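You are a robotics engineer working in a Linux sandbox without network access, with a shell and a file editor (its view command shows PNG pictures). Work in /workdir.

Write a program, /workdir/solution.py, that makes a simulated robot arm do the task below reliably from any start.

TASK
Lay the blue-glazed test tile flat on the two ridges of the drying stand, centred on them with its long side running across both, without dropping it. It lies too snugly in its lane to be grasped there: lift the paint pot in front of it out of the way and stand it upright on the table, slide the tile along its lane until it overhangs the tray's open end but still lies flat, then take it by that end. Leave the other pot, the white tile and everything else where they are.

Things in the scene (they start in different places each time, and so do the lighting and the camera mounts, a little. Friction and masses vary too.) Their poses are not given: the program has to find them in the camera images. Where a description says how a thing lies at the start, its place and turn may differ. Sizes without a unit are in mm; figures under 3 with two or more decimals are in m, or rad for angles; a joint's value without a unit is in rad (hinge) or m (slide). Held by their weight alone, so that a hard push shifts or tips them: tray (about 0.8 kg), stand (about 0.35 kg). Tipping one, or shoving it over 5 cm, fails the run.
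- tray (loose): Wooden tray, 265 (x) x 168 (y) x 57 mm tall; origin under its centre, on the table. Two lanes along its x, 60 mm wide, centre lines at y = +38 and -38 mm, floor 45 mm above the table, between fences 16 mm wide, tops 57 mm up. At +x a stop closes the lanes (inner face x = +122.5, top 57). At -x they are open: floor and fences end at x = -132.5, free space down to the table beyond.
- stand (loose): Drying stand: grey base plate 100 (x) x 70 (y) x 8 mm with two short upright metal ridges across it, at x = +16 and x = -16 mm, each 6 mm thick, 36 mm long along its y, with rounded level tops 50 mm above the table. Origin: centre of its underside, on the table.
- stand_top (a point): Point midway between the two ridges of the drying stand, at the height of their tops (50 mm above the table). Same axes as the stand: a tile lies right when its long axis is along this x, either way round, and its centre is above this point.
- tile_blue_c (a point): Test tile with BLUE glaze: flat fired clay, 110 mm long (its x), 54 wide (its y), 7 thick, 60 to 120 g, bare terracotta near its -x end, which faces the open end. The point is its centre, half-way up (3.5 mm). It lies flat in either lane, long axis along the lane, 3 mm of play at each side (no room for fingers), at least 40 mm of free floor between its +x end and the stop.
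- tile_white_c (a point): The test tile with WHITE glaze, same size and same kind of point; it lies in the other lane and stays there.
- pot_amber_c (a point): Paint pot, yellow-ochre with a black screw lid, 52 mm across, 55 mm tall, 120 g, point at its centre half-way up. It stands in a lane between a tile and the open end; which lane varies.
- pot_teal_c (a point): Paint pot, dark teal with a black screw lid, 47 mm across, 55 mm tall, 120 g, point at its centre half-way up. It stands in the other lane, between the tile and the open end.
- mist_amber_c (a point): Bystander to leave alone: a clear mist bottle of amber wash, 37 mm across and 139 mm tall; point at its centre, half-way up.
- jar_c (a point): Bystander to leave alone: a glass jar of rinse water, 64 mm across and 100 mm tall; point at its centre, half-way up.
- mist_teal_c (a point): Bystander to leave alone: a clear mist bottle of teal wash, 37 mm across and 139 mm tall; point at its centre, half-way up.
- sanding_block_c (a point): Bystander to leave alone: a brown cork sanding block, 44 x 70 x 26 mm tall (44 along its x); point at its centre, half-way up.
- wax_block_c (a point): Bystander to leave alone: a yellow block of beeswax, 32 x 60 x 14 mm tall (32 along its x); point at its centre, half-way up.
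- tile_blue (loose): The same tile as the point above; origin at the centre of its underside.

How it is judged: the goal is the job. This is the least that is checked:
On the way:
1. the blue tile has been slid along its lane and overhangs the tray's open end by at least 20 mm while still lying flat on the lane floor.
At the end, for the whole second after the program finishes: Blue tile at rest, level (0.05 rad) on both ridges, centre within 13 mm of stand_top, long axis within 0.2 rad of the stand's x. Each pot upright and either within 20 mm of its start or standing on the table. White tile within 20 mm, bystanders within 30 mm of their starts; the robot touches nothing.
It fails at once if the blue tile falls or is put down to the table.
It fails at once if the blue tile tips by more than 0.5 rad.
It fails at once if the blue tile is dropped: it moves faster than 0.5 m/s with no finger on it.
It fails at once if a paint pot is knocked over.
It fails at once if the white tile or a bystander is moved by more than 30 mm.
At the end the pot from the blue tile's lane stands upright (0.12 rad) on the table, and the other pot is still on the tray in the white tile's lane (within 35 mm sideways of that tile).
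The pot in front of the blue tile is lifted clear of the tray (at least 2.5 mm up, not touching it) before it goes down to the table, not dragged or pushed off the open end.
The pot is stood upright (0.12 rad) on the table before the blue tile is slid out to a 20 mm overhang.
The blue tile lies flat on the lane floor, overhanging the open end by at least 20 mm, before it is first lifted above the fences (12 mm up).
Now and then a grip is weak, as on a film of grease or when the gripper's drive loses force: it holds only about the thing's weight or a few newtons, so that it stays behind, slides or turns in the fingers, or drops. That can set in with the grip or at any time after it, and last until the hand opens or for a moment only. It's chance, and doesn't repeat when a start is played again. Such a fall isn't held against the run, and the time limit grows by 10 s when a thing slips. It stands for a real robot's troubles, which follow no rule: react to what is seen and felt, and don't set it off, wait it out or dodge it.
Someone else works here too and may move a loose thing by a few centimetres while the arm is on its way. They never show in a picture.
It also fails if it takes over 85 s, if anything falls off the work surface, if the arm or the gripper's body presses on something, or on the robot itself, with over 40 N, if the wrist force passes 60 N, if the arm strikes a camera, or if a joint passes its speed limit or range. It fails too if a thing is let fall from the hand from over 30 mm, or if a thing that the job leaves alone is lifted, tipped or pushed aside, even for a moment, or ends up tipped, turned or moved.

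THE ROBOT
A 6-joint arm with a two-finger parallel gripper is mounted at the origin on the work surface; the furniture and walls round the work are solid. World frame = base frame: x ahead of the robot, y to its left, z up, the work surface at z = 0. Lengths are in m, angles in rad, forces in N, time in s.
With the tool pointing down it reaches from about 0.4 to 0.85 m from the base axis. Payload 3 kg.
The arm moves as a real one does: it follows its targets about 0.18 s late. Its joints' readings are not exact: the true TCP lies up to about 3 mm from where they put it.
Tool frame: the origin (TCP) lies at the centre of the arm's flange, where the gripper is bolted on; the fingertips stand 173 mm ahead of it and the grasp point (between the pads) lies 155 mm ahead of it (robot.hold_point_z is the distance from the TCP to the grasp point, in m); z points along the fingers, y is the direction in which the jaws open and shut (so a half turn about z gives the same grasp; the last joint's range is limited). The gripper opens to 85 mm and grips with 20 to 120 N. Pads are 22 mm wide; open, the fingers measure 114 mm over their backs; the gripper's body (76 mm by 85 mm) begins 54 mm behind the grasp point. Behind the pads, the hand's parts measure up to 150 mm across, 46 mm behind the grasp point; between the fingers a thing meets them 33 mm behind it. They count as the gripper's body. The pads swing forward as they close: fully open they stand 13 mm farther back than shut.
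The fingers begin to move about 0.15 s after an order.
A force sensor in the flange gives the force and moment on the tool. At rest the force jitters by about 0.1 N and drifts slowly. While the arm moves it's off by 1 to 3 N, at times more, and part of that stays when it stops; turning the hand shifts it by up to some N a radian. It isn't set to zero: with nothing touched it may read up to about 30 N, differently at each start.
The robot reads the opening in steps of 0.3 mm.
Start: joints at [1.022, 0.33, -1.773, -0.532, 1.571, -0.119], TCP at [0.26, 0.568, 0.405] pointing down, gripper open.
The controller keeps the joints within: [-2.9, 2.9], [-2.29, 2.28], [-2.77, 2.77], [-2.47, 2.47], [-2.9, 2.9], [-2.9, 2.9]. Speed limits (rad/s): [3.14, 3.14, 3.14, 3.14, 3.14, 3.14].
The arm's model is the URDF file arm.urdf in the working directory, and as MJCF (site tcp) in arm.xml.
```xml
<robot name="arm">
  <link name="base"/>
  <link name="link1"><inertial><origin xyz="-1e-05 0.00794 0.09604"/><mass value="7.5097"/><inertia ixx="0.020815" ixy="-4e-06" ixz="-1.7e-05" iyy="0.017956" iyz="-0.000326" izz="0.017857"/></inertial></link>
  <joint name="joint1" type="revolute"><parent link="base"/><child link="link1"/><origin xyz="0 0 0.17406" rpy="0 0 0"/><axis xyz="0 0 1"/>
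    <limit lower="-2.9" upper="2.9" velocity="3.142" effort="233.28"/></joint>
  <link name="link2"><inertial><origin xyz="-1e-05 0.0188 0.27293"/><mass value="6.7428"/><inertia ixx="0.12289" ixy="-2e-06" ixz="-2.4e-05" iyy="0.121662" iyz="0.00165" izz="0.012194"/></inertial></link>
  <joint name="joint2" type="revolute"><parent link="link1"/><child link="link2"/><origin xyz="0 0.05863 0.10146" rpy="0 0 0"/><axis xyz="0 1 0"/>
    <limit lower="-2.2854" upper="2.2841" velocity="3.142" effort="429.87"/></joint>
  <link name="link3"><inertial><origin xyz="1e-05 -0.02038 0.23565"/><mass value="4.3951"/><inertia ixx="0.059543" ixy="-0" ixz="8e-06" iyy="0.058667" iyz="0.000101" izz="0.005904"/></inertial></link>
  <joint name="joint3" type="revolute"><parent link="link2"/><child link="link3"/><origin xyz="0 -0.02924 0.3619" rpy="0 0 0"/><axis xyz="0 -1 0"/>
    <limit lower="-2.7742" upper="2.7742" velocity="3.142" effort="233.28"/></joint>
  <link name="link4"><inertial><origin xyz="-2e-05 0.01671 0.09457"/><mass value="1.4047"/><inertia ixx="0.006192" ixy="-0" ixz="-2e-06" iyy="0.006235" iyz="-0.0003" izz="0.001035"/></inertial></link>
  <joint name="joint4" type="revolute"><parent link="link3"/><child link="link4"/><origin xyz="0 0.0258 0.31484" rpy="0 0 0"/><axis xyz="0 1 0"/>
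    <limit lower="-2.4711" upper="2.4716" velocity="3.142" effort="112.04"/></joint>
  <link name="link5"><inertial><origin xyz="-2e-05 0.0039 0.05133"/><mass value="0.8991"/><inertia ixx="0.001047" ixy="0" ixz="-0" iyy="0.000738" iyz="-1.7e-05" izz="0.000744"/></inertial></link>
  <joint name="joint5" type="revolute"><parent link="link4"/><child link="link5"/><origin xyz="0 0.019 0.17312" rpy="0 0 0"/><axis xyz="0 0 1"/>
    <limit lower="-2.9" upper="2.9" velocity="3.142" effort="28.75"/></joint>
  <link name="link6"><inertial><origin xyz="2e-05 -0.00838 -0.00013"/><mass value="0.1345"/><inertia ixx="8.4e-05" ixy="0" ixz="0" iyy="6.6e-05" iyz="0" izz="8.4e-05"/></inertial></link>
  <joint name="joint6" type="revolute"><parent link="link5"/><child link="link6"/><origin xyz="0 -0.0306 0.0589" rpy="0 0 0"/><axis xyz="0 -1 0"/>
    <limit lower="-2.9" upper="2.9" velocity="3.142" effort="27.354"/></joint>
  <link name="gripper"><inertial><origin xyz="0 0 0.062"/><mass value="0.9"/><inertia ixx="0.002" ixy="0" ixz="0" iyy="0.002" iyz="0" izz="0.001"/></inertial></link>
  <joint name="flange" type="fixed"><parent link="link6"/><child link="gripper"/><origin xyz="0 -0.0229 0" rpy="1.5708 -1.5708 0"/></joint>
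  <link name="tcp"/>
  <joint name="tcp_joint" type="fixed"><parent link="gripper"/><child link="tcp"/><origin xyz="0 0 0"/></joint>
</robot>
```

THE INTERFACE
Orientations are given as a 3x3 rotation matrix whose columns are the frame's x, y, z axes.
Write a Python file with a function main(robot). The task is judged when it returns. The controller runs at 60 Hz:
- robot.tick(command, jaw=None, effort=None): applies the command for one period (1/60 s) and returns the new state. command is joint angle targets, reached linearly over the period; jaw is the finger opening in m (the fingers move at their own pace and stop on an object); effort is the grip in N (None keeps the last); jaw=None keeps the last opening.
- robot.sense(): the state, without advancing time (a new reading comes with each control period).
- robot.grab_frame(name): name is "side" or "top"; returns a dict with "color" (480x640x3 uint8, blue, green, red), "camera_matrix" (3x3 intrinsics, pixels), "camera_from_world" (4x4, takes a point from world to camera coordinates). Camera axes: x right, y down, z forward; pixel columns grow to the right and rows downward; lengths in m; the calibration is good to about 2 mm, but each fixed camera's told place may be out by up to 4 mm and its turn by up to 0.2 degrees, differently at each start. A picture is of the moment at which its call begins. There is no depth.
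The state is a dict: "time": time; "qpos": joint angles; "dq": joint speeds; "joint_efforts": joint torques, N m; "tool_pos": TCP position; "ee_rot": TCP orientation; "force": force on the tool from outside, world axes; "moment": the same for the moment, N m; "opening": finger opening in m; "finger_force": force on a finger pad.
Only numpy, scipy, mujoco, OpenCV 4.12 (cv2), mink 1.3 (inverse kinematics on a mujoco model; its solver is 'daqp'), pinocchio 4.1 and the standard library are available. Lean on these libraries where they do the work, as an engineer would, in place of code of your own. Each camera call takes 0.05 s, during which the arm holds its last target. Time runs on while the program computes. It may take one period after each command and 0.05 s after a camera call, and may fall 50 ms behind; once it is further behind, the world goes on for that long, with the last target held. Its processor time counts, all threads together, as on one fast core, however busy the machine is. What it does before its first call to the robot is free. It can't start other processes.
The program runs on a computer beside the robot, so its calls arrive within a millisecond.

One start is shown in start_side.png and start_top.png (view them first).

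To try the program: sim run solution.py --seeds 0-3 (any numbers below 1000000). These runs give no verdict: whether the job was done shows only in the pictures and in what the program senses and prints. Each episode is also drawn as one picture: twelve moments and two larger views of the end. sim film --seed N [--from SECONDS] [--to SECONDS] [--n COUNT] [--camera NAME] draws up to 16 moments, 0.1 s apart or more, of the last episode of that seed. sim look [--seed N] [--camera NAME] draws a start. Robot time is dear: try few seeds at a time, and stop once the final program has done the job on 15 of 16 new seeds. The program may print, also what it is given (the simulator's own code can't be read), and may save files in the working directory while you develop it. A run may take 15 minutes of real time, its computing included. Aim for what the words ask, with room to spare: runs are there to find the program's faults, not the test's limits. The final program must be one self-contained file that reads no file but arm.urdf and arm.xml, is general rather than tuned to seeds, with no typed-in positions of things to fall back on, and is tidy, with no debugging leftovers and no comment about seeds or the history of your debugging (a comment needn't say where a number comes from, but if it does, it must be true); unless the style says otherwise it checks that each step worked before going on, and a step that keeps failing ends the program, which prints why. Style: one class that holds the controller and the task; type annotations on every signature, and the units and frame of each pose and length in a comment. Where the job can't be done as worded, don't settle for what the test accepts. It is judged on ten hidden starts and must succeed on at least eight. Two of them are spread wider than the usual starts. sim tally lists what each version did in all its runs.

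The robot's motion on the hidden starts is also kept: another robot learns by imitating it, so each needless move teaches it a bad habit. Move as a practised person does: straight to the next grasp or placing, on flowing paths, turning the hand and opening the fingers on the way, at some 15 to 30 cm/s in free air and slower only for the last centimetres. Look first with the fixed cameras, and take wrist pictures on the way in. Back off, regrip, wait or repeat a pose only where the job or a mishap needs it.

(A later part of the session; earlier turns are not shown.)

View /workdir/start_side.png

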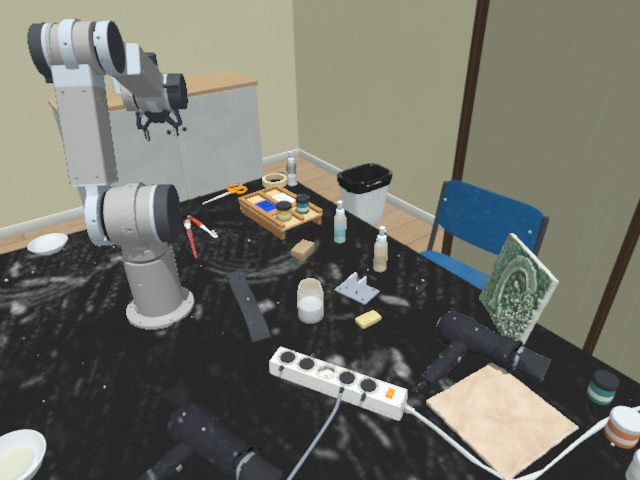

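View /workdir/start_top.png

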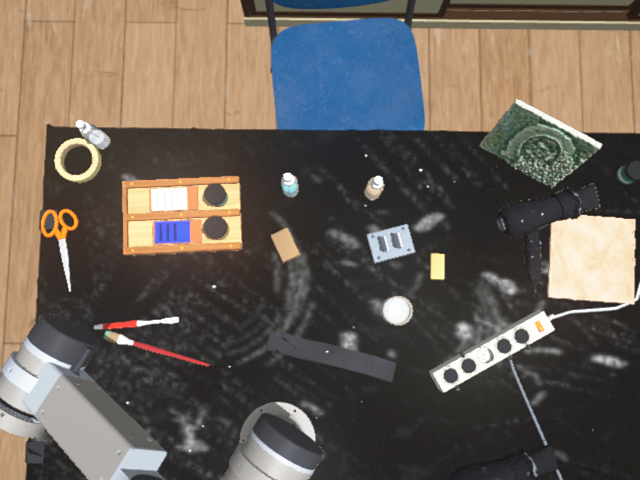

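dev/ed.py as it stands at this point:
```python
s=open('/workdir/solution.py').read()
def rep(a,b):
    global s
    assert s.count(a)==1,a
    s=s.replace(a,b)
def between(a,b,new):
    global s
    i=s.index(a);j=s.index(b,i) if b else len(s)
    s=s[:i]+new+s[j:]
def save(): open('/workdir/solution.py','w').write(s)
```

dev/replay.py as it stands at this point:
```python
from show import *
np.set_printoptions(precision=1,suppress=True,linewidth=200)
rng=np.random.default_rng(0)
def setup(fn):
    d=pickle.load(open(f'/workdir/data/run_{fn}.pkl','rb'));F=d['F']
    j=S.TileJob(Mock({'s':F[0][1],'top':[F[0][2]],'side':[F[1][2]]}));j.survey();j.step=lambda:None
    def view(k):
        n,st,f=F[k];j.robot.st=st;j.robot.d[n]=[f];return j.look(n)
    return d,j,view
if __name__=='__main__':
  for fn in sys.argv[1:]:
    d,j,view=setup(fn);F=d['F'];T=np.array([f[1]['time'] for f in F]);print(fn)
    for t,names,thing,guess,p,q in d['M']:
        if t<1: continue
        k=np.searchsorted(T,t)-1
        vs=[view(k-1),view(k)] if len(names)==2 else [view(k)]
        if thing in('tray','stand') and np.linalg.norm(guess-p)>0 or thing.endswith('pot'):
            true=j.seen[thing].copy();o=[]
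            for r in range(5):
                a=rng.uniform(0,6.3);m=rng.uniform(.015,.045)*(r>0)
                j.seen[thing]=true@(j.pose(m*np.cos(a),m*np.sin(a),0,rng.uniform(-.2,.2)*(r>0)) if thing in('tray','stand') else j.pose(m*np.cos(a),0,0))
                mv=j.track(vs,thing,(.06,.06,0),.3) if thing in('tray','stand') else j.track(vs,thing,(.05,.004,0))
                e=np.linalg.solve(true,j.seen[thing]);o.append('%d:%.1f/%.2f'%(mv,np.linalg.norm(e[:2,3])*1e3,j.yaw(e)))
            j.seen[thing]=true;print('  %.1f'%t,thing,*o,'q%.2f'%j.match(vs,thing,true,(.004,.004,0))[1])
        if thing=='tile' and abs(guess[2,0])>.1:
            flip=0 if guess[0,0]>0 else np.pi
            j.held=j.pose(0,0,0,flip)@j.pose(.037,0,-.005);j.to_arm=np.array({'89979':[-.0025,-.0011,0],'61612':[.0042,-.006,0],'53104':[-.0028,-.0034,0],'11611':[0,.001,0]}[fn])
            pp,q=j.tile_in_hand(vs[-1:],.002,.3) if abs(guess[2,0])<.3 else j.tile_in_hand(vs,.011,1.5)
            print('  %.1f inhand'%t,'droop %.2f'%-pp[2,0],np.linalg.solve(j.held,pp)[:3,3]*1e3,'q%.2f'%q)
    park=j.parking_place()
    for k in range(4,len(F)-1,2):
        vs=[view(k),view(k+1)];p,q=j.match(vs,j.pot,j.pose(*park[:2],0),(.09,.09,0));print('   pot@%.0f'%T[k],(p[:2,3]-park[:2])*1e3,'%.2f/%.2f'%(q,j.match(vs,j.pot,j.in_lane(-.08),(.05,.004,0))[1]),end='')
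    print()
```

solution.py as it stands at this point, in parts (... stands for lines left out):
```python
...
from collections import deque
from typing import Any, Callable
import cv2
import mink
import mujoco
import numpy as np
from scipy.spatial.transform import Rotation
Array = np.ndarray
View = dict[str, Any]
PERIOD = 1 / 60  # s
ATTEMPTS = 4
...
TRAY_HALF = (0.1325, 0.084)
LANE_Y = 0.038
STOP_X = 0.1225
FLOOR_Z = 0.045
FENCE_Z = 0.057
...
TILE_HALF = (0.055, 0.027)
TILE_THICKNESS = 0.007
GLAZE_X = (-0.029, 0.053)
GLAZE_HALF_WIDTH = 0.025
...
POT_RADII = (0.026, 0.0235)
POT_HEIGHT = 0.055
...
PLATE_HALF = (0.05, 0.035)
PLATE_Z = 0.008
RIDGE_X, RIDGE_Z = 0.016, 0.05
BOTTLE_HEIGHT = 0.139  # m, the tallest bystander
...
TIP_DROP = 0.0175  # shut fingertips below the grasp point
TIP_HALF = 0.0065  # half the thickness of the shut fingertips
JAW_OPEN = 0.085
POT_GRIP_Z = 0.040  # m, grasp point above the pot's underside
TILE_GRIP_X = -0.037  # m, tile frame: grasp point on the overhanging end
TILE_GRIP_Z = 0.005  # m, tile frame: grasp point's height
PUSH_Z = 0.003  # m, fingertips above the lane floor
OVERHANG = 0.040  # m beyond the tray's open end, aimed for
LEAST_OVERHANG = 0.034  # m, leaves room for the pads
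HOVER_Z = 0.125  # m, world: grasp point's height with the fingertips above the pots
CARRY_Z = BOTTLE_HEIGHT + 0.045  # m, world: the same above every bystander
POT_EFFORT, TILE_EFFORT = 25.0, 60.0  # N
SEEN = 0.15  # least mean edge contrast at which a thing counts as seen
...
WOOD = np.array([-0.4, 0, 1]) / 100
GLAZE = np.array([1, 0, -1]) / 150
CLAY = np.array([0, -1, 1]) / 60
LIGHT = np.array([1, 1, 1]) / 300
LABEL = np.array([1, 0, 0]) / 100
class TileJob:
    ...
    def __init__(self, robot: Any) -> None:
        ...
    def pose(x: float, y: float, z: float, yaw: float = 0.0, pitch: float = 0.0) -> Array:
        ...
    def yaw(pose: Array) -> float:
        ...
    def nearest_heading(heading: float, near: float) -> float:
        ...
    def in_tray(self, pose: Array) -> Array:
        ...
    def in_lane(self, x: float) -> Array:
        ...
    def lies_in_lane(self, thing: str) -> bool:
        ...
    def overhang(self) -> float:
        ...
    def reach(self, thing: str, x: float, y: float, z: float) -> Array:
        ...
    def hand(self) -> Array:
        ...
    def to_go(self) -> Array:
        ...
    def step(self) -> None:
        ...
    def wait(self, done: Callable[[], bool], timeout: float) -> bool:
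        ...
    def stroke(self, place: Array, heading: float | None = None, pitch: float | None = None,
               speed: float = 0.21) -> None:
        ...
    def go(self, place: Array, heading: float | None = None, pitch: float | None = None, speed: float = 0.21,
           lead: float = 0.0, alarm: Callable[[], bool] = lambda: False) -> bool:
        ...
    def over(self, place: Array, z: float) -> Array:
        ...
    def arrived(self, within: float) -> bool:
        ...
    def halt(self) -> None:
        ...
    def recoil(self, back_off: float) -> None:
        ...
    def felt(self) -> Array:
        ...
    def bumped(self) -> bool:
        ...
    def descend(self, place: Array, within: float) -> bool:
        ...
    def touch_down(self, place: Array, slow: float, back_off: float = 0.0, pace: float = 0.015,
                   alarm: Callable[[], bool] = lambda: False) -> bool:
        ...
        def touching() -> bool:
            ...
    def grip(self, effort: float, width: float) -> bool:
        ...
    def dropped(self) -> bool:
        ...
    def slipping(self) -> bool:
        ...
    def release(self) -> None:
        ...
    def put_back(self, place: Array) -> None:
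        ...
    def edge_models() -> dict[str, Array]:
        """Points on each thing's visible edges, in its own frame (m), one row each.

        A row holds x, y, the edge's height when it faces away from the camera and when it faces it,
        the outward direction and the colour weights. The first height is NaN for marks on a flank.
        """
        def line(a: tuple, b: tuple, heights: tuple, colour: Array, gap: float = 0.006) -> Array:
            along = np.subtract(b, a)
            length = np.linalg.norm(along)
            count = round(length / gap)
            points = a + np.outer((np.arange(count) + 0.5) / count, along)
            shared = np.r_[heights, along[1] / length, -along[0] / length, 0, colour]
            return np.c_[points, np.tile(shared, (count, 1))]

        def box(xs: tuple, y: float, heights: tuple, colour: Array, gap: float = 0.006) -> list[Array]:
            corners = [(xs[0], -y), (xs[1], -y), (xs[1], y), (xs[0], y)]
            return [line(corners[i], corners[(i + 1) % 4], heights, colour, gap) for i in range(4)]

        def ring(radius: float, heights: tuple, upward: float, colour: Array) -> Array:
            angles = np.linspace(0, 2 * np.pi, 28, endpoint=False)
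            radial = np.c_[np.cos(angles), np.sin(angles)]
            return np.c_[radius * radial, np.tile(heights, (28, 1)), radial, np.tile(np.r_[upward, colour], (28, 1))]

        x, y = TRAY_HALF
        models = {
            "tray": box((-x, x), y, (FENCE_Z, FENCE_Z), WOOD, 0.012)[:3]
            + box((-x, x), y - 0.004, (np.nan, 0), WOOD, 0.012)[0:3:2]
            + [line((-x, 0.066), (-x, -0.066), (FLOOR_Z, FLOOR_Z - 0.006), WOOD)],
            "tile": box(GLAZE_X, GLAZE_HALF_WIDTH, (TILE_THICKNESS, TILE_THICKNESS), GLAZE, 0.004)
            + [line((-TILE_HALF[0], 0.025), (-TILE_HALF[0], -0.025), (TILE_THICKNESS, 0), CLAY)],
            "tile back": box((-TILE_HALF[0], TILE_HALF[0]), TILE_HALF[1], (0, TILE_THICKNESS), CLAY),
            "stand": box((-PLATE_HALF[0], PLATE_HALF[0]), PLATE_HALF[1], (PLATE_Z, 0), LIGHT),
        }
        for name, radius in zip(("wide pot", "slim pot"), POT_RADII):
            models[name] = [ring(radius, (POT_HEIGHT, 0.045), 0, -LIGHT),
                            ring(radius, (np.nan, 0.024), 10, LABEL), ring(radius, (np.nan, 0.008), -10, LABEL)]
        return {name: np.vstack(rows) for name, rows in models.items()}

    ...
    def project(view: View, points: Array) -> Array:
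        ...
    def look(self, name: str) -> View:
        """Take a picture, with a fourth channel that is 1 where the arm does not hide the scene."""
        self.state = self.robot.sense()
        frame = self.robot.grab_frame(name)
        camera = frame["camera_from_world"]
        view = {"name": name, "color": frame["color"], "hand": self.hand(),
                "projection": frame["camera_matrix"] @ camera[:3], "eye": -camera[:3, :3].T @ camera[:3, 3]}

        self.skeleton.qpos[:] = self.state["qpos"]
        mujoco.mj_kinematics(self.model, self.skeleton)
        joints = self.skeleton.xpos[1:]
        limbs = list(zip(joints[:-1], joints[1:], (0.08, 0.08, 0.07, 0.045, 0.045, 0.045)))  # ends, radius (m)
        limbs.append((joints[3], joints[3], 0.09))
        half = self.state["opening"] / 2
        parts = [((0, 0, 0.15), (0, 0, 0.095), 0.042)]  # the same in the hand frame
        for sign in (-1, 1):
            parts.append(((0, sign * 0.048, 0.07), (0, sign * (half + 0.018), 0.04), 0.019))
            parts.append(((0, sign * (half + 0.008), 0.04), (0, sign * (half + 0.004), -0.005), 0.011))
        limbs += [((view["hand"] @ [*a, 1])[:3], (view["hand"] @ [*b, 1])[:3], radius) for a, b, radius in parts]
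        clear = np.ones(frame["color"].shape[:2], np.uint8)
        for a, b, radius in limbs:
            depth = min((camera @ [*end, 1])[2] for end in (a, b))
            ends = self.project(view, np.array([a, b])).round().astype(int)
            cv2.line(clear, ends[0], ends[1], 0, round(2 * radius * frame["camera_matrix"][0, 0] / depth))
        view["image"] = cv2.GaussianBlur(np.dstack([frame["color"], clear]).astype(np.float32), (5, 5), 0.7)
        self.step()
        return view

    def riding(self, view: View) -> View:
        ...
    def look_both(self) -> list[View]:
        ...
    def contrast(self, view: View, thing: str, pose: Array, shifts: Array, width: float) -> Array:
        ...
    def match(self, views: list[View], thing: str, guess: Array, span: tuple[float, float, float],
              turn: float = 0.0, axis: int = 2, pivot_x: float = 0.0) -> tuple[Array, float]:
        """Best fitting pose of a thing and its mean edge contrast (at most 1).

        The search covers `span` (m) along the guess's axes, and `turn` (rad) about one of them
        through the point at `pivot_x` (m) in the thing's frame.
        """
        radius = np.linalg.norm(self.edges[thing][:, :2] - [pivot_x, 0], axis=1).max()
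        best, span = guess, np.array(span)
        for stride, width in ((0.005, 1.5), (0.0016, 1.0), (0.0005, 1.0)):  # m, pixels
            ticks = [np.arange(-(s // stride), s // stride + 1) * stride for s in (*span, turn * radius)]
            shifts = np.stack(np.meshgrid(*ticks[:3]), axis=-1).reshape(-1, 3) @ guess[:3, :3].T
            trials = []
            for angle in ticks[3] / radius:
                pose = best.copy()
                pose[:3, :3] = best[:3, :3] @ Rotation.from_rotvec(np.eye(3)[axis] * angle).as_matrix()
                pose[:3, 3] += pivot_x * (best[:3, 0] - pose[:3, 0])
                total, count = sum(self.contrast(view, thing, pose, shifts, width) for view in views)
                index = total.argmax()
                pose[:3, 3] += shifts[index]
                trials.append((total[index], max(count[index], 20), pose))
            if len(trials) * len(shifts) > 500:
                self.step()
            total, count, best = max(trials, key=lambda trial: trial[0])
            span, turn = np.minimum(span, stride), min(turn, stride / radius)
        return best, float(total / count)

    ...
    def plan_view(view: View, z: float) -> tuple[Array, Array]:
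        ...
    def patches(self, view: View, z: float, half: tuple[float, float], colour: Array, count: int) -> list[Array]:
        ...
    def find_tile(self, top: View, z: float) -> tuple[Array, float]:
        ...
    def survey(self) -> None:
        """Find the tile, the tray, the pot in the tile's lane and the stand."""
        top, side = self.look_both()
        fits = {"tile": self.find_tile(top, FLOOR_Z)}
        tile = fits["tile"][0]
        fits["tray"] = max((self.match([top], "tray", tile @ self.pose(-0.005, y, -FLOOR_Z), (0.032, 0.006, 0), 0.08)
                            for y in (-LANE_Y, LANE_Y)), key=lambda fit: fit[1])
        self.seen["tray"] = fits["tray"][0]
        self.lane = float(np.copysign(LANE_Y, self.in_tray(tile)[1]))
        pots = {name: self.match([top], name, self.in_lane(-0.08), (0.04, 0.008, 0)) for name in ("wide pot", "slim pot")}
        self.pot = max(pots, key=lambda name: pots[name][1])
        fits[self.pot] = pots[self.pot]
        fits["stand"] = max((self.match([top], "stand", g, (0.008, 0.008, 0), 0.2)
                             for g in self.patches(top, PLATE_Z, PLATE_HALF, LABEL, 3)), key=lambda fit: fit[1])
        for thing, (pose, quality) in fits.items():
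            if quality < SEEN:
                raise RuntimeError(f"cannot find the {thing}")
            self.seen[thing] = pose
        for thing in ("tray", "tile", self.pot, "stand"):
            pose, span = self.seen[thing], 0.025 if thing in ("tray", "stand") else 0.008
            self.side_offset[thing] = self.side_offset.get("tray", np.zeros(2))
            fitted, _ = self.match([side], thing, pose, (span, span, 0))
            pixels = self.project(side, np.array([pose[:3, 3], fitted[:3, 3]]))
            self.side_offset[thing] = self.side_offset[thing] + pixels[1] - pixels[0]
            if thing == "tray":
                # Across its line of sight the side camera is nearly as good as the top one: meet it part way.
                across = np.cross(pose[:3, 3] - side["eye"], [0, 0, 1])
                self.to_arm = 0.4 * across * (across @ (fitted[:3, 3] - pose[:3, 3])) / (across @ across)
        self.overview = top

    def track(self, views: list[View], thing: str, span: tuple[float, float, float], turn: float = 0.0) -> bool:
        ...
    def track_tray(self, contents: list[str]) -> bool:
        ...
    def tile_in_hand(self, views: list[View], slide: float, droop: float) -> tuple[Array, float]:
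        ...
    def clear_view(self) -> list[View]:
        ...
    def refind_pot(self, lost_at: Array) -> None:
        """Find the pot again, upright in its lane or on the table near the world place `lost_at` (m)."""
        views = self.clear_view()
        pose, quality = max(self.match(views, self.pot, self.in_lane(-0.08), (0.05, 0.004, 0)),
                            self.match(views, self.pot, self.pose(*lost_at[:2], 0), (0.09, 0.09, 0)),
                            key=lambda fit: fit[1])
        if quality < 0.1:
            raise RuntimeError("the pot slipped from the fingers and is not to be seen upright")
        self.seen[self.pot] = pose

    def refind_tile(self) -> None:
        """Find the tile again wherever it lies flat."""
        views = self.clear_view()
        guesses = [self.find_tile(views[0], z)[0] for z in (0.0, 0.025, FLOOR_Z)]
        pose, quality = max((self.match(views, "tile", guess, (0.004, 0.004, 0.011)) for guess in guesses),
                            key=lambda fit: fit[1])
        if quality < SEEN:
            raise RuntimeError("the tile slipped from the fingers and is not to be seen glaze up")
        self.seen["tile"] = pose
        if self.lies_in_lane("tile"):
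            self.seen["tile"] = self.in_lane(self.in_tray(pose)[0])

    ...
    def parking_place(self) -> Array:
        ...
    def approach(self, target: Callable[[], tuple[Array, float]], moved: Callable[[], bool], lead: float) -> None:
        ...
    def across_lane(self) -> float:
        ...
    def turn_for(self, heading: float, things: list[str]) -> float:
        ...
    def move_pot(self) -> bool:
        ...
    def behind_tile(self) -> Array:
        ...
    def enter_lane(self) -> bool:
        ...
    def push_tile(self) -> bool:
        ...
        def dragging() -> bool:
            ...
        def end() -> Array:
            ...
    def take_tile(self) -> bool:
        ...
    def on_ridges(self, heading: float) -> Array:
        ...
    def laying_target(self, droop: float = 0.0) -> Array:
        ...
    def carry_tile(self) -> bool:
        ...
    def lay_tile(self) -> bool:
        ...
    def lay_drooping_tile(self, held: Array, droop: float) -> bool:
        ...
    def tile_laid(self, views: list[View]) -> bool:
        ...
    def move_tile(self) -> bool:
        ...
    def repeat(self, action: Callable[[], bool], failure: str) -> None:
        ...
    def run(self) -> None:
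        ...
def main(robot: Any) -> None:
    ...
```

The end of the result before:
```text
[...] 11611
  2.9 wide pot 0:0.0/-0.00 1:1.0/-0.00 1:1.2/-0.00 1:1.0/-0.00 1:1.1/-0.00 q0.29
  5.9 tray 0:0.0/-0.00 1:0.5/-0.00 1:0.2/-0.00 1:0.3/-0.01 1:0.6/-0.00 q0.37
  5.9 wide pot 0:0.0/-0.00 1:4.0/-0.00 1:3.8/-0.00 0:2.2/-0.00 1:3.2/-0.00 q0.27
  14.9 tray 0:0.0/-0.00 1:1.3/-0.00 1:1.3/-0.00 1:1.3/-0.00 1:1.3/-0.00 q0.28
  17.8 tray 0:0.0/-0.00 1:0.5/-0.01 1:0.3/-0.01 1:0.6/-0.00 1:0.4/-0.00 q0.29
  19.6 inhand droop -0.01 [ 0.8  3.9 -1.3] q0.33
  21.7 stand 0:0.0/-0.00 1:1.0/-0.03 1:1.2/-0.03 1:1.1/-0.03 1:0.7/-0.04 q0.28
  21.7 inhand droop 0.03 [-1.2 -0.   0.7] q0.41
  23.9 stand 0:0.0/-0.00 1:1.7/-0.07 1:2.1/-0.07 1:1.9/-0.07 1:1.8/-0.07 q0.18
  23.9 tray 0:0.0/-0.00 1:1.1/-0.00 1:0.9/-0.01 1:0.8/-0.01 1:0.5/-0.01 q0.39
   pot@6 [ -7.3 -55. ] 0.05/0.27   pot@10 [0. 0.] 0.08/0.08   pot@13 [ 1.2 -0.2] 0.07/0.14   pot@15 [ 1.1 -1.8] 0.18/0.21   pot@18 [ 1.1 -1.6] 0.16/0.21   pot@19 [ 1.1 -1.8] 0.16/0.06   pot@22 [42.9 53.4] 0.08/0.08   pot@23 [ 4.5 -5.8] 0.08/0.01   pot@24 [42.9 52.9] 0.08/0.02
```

```bash
cd /workdir; dev/s "
from replay import *
ims=[]
for fn,ta,tb in((53104,13.7,11.6),(89979,14.05,12.0)):
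  d,j,view=setup(fn);T=np.array([f[1]['time'] for f in d['F']]);print(T)
  for t in (tb,ta+.06):
    k=np.searchsorted(T,t)-1
    k+= d['F'][k][0]=='top'
    v=view(k);c=j.project(v,v['hand'][:3,3]*[1,1,.8])
    im=cv2.resize(v['color'],None,fx=6,fy=6,interpolation=cv2.INTER_CUBIC)
    if t!=tb:
      H=v['hand'].copy();H[:3,3]-=[-.0028,-.0025,0];fl=0 if H[1,0]>0 else np.pi
      P=H@j.pose(0,0,0,fl)@j.pose(.037,0,-.005);E=j.edges['tile']
      for u in j.project(v,E[:,:3]@P[:3,:3].T+P[:3,3])+j.side_offset['tile']: cv2.circle(im,np.int32(u*6+2.5),1,(0,255,0))
    ims.append(cv2.getRectSubPix(im,(400,400),tuple(map(float,c*6))))
b=[]
for fn,k in((53104,8),(53104,9),(89979,8),(89979,9)):
  d,j,view=setup(fn);v=view(k);c=j.project(v,j.parking_place()+[0,0,.03])
  b.append(cv2.getRectSubPix(cv2.resize(v['color'],None,fx=6,fy=6,interpolation=cv2.INTER_CUBIC),(400,400),tuple(map(float,c*6))))
cv2.imwrite('pics/z.png',np.vstack([np.hstack(ims),np.hstack(b)]))
"
```

View /workdir/pics/z.png

```text
[ 0.   0.1  2.8  2.8  7.2  7.3  9.8  9.9 11.5 11.6 11.8 11.8 13.6 13.7 15.3 15.4 17.2 17.2 18.9 18.9 20.7 20.8 22.4 22.5]
[ 0.   0.1  1.8  1.9  7.4  7.5 10.1 10.2 11.8 11.9 12.1 12.2 13.9 14.  15.7 15.7 15.9 15.9 17.7 17.8 19.4 19.5 21.2 21.3 22.9 23.  24.2 24.3 25.1 25.2]
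```

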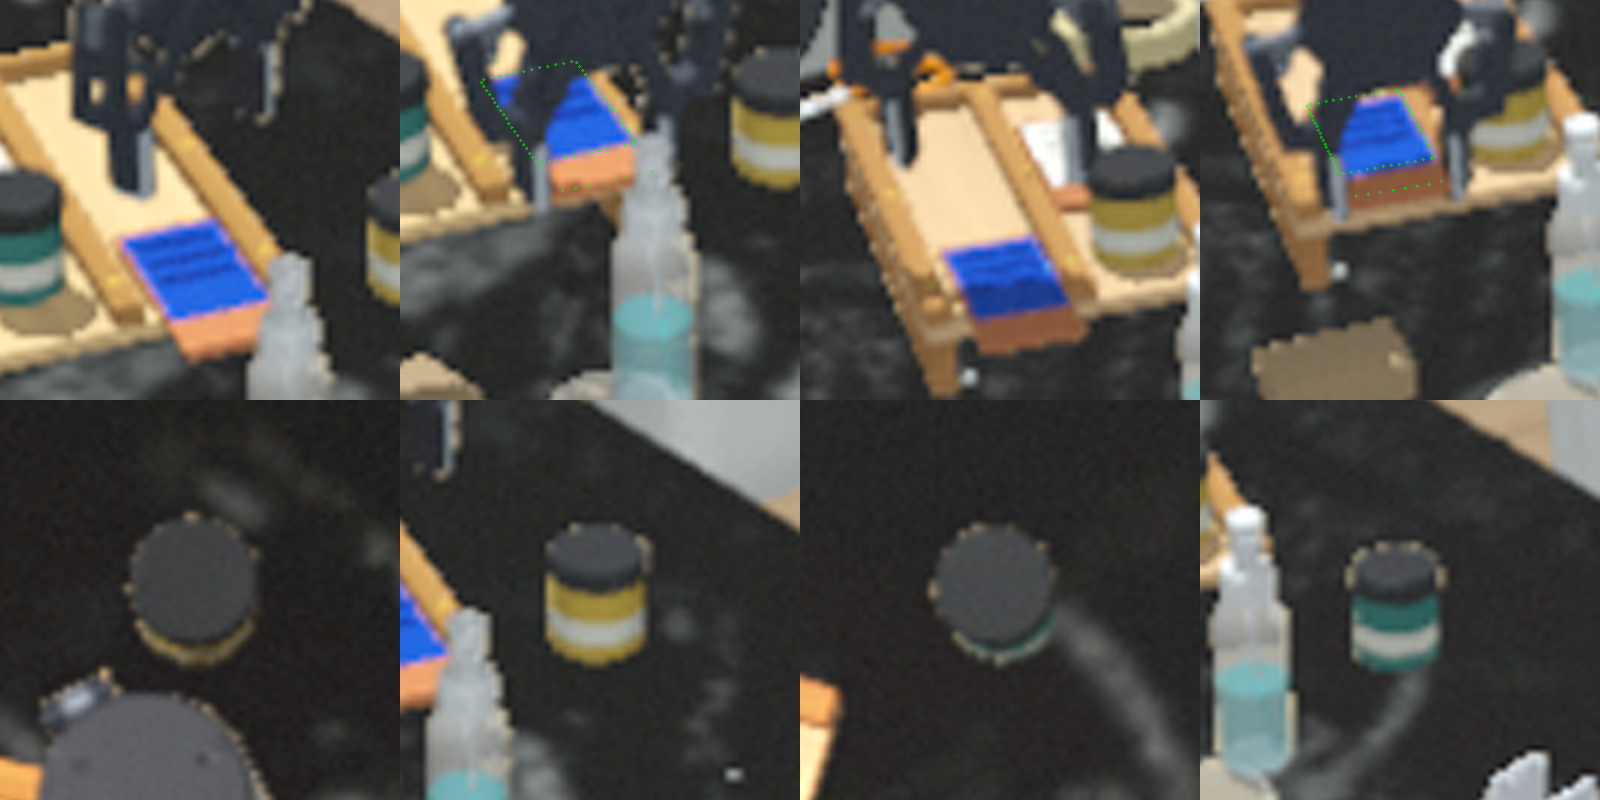

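```bash
cd /workdir; cat > dev/edit3.py <<'E'
from ed import *
rep('''            parts.append(((0, sign * (half + 0.008), 0.04), (0''','''            parts.append(((0, sign * 0.013, 0.09), (0, sign * (half + 0.008), 0.045), 0.019))
            parts.append(((0, sign * (half + 0.008), 0.04), (0''')
rep('''                index = total.argmax()
                pose[:3, 3] += shifts[index]
                trials.append((total[index], max(count[index], 20), pose))''','''                merit = total - 0.1 * count  # an edge in plain view that shows no contrast counts against a pose
                index = merit.argmax()
                pose[:3, 3] += shifts[index]
                trials.append((merit[index], total[index] / max(count[index], 20), pose))''')
rep('total, count, best = max(trials','_, quality, best = max(trials')
rep('return best, float(total / count)','return best, float(quality)')
between('''            models[name] = [ring(radius, (POT_HEIGHT, 0.045)''','''        return {name: np.vstack''','''            label = [ring(radius, (np.nan, 0.025), 10, LABEL), ring(radius, (np.nan, 0.009), -10, LABEL)]
            models[name] = label + [ring(radius, (POT_HEIGHT, 0.045), 0, -LIGHT)]
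            models[name + " on table"] = label + [ring(radius, (POT_HEIGHT, POT_HEIGHT), 0, 3 * LIGHT)]
''')
rep('''                            self.match(views, self.pot, self.pose(*lost_at[:2], 0), (0.09, 0.09, 0)),''','''                            self.match(views, self.pot + " on table", self.pose(*lost_at[:2], 0), (0.09, 0.09, 0)),''')
rep('quality < 0.1:','quality < SEEN:')
rep('''        self.overview = top
''','''        self.side_offset[self.pot + " on table"] = self.side_offset[self.pot]
        self.overview = top
''')
save()
E
python dev/edit3.py; sed -i "s/p,q=j.match(vs,j.pot,j.pose(\*park/p,q=j.match(vs,j.pot+' on table',j.pose(*park/" dev/replay.py;python dev/replay.py 89979 61612 53104 11611 | grep -v tray
```

```text
89979
  2.0 slim pot 0:0.0/-0.00 1:0.6/-0.00 1:0.5/-0.00 1:0.5/-0.00 1:0.5/-0.00 q0.30
  14.1 inhand droop 0.03 [-0.9 -0.5 -3.2] q0.43
  17.9 inhand droop 0.05 [ 0.4  0.  -3. ] q0.42
  21.4 inhand droop 0.04 [ 2.7  0.7 -4. ] q0.43
  23.1 stand 0:0.0/-0.00 1:0.4/0.00 1:0.5/-0.00 1:0.6/-0.00 1:0.3/-0.01 q0.24
  23.1 inhand droop 0.01 [ 3.3  1.6 -3.3] q0.43
  25.3 stand 0:0.0/-0.00 1:7.2/0.00 1:6.9/0.01 1:7.4/0.00 1:7.5/0.01 q0.24
   pot@7 [4.5 5.5] 0.29/0.07   pot@10 [4.5 5.5] 0.29/0.11   pot@12 [4.5 5.5] 0.29/0.08   pot@12 [4.5 5.5] 0.29/0.14   pot@14 [4.5 5.5] 0.29/0.26   pot@16 [4.5 5.5] 0.29/0.14   pot@16 [4.5 5.5] 0.29/0.13   pot@18 [4.5 5.5] 0.29/0.23   pot@19 [4.5 5.5] 0.29/0.14   pot@21 [4.5 5.5] 0.29/0.24   pot@23 [4.5 5.5] 0.28/0.03   pot@24 [4.5 5.5] 0.29/-0.01   pot@25 [4.5 5.5] 0.29/0.07
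61612
  2.7 wide pot 0:0.0/-0.00 1:0.6/-0.00 0:4.2/-0.00 0:5.3/-0.00 1:0.5/-0.00 q0.21
  13.5 inhand droop -0.01 [ 0.2  0.2 -1.7] q0.38
  15.9 inhand droop 0.01 [ 0.4 -1.6 -2.2] q0.43
  18.1 stand 0:0.0/-0.00 1:1.1/0.01 1:1.1/0.00 1:1.2/-0.00 1:1.0/0.00 q0.31
   pot@7 [-44.5 -52.1] 0.20/0.08   pot@10 [-44.5 -52.1] 0.20/0.08   pot@11 [-44.5 -51.1] 0.33/0.18   pot@11 [-45.  -51.6] 0.33/0.17   pot@13 [-12.3   4.5] 0.31/0.10   pot@16 [-43.9 -51.1] 0.20/0.09   pot@17 [-12.8   4.5] 0.33/0.02   pot@18 [-12.9   4.5] 0.33/0.02
53104
  3.0 wide pot 0:0.0/-0.00 0:6.6/-0.00 1:0.1/-0.00 1:0.2/-0.00 1:0.6/-0.00 q0.26
  13.8 inhand droop 0.08 [ 0.8 -2.9 -4.3] q0.47
  17.4 inhand droop 0.10 [-1.7 -1.8 -2.9] q0.46
  20.9 inhand droop 0.14 [ 0.2 -2.9 -5.1] q0.45
   pot@7 [8.4 7.1] 0.30/0.02   pot@10 [8.4 7.1] 0.30/0.10   pot@12 [7.9 7.6] 0.30/0.09   pot@12 [8.4 7.1] 0.30/0.09   pot@14 [8.4 7.6] 0.29/0.18   pot@15 [8.9 6.6] 0.29/0.11   pot@17 [8.4 7.6] 0.29/0.18   pot@19 [8.4 7.1] 0.29/0.11   pot@21 [8.4 7.6] 0.29/0.18   pot@22 [8.4 7.1] 0.29/0.12
11611
  2.9 wide pot 0:0.0/-0.00 1:1.1/-0.00 1:1.1/-0.00 1:1.1/-0.00 1:1.1/-0.00 q0.30
  5.9 wide pot 0:0.0/-0.00 1:4.0/-0.00 1:3.6/-0.00 0:2.2/-0.00 1:3.7/-0.00 q0.28
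  19.6 inhand droop -0.01 [ 0.3  3.4 -0.9] q0.35
  21.7 stand 0:0.0/-0.00 1:1.0/-0.03 1:1.2/-0.03 1:1.1/-0.03 1:0.7/-0.04 q0.28
  21.7 inhand droop 0.04 [-1.6 -0.   0.7] q0.43
  23.9 stand 0:0.0/-0.00 1:1.7/-0.07 1:2.1/-0.07 1:1.8/-0.07 1:2.0/-0.07 q0.18
   pot@6 [ 76.6 -56.1] 0.16/0.28   pot@10 [-1.1 -4.5] 0.27/0.08   pot@13 [-1.1 -4.5] 0.28/0.13   pot@15 [-36.1 -62.1] 0.20/0.20   pot@18 [ 3.2 -0.5] 0.24/0.20   pot@19 [ 2.7 -1.1] 0.24/0.09   pot@22 [-1.1 -4.5] 0.27/0.08   pot@23 [-1.  -4.5] 0.29/0.01   pot@24 [-1.1 -4.5] 0.28/0.01
```

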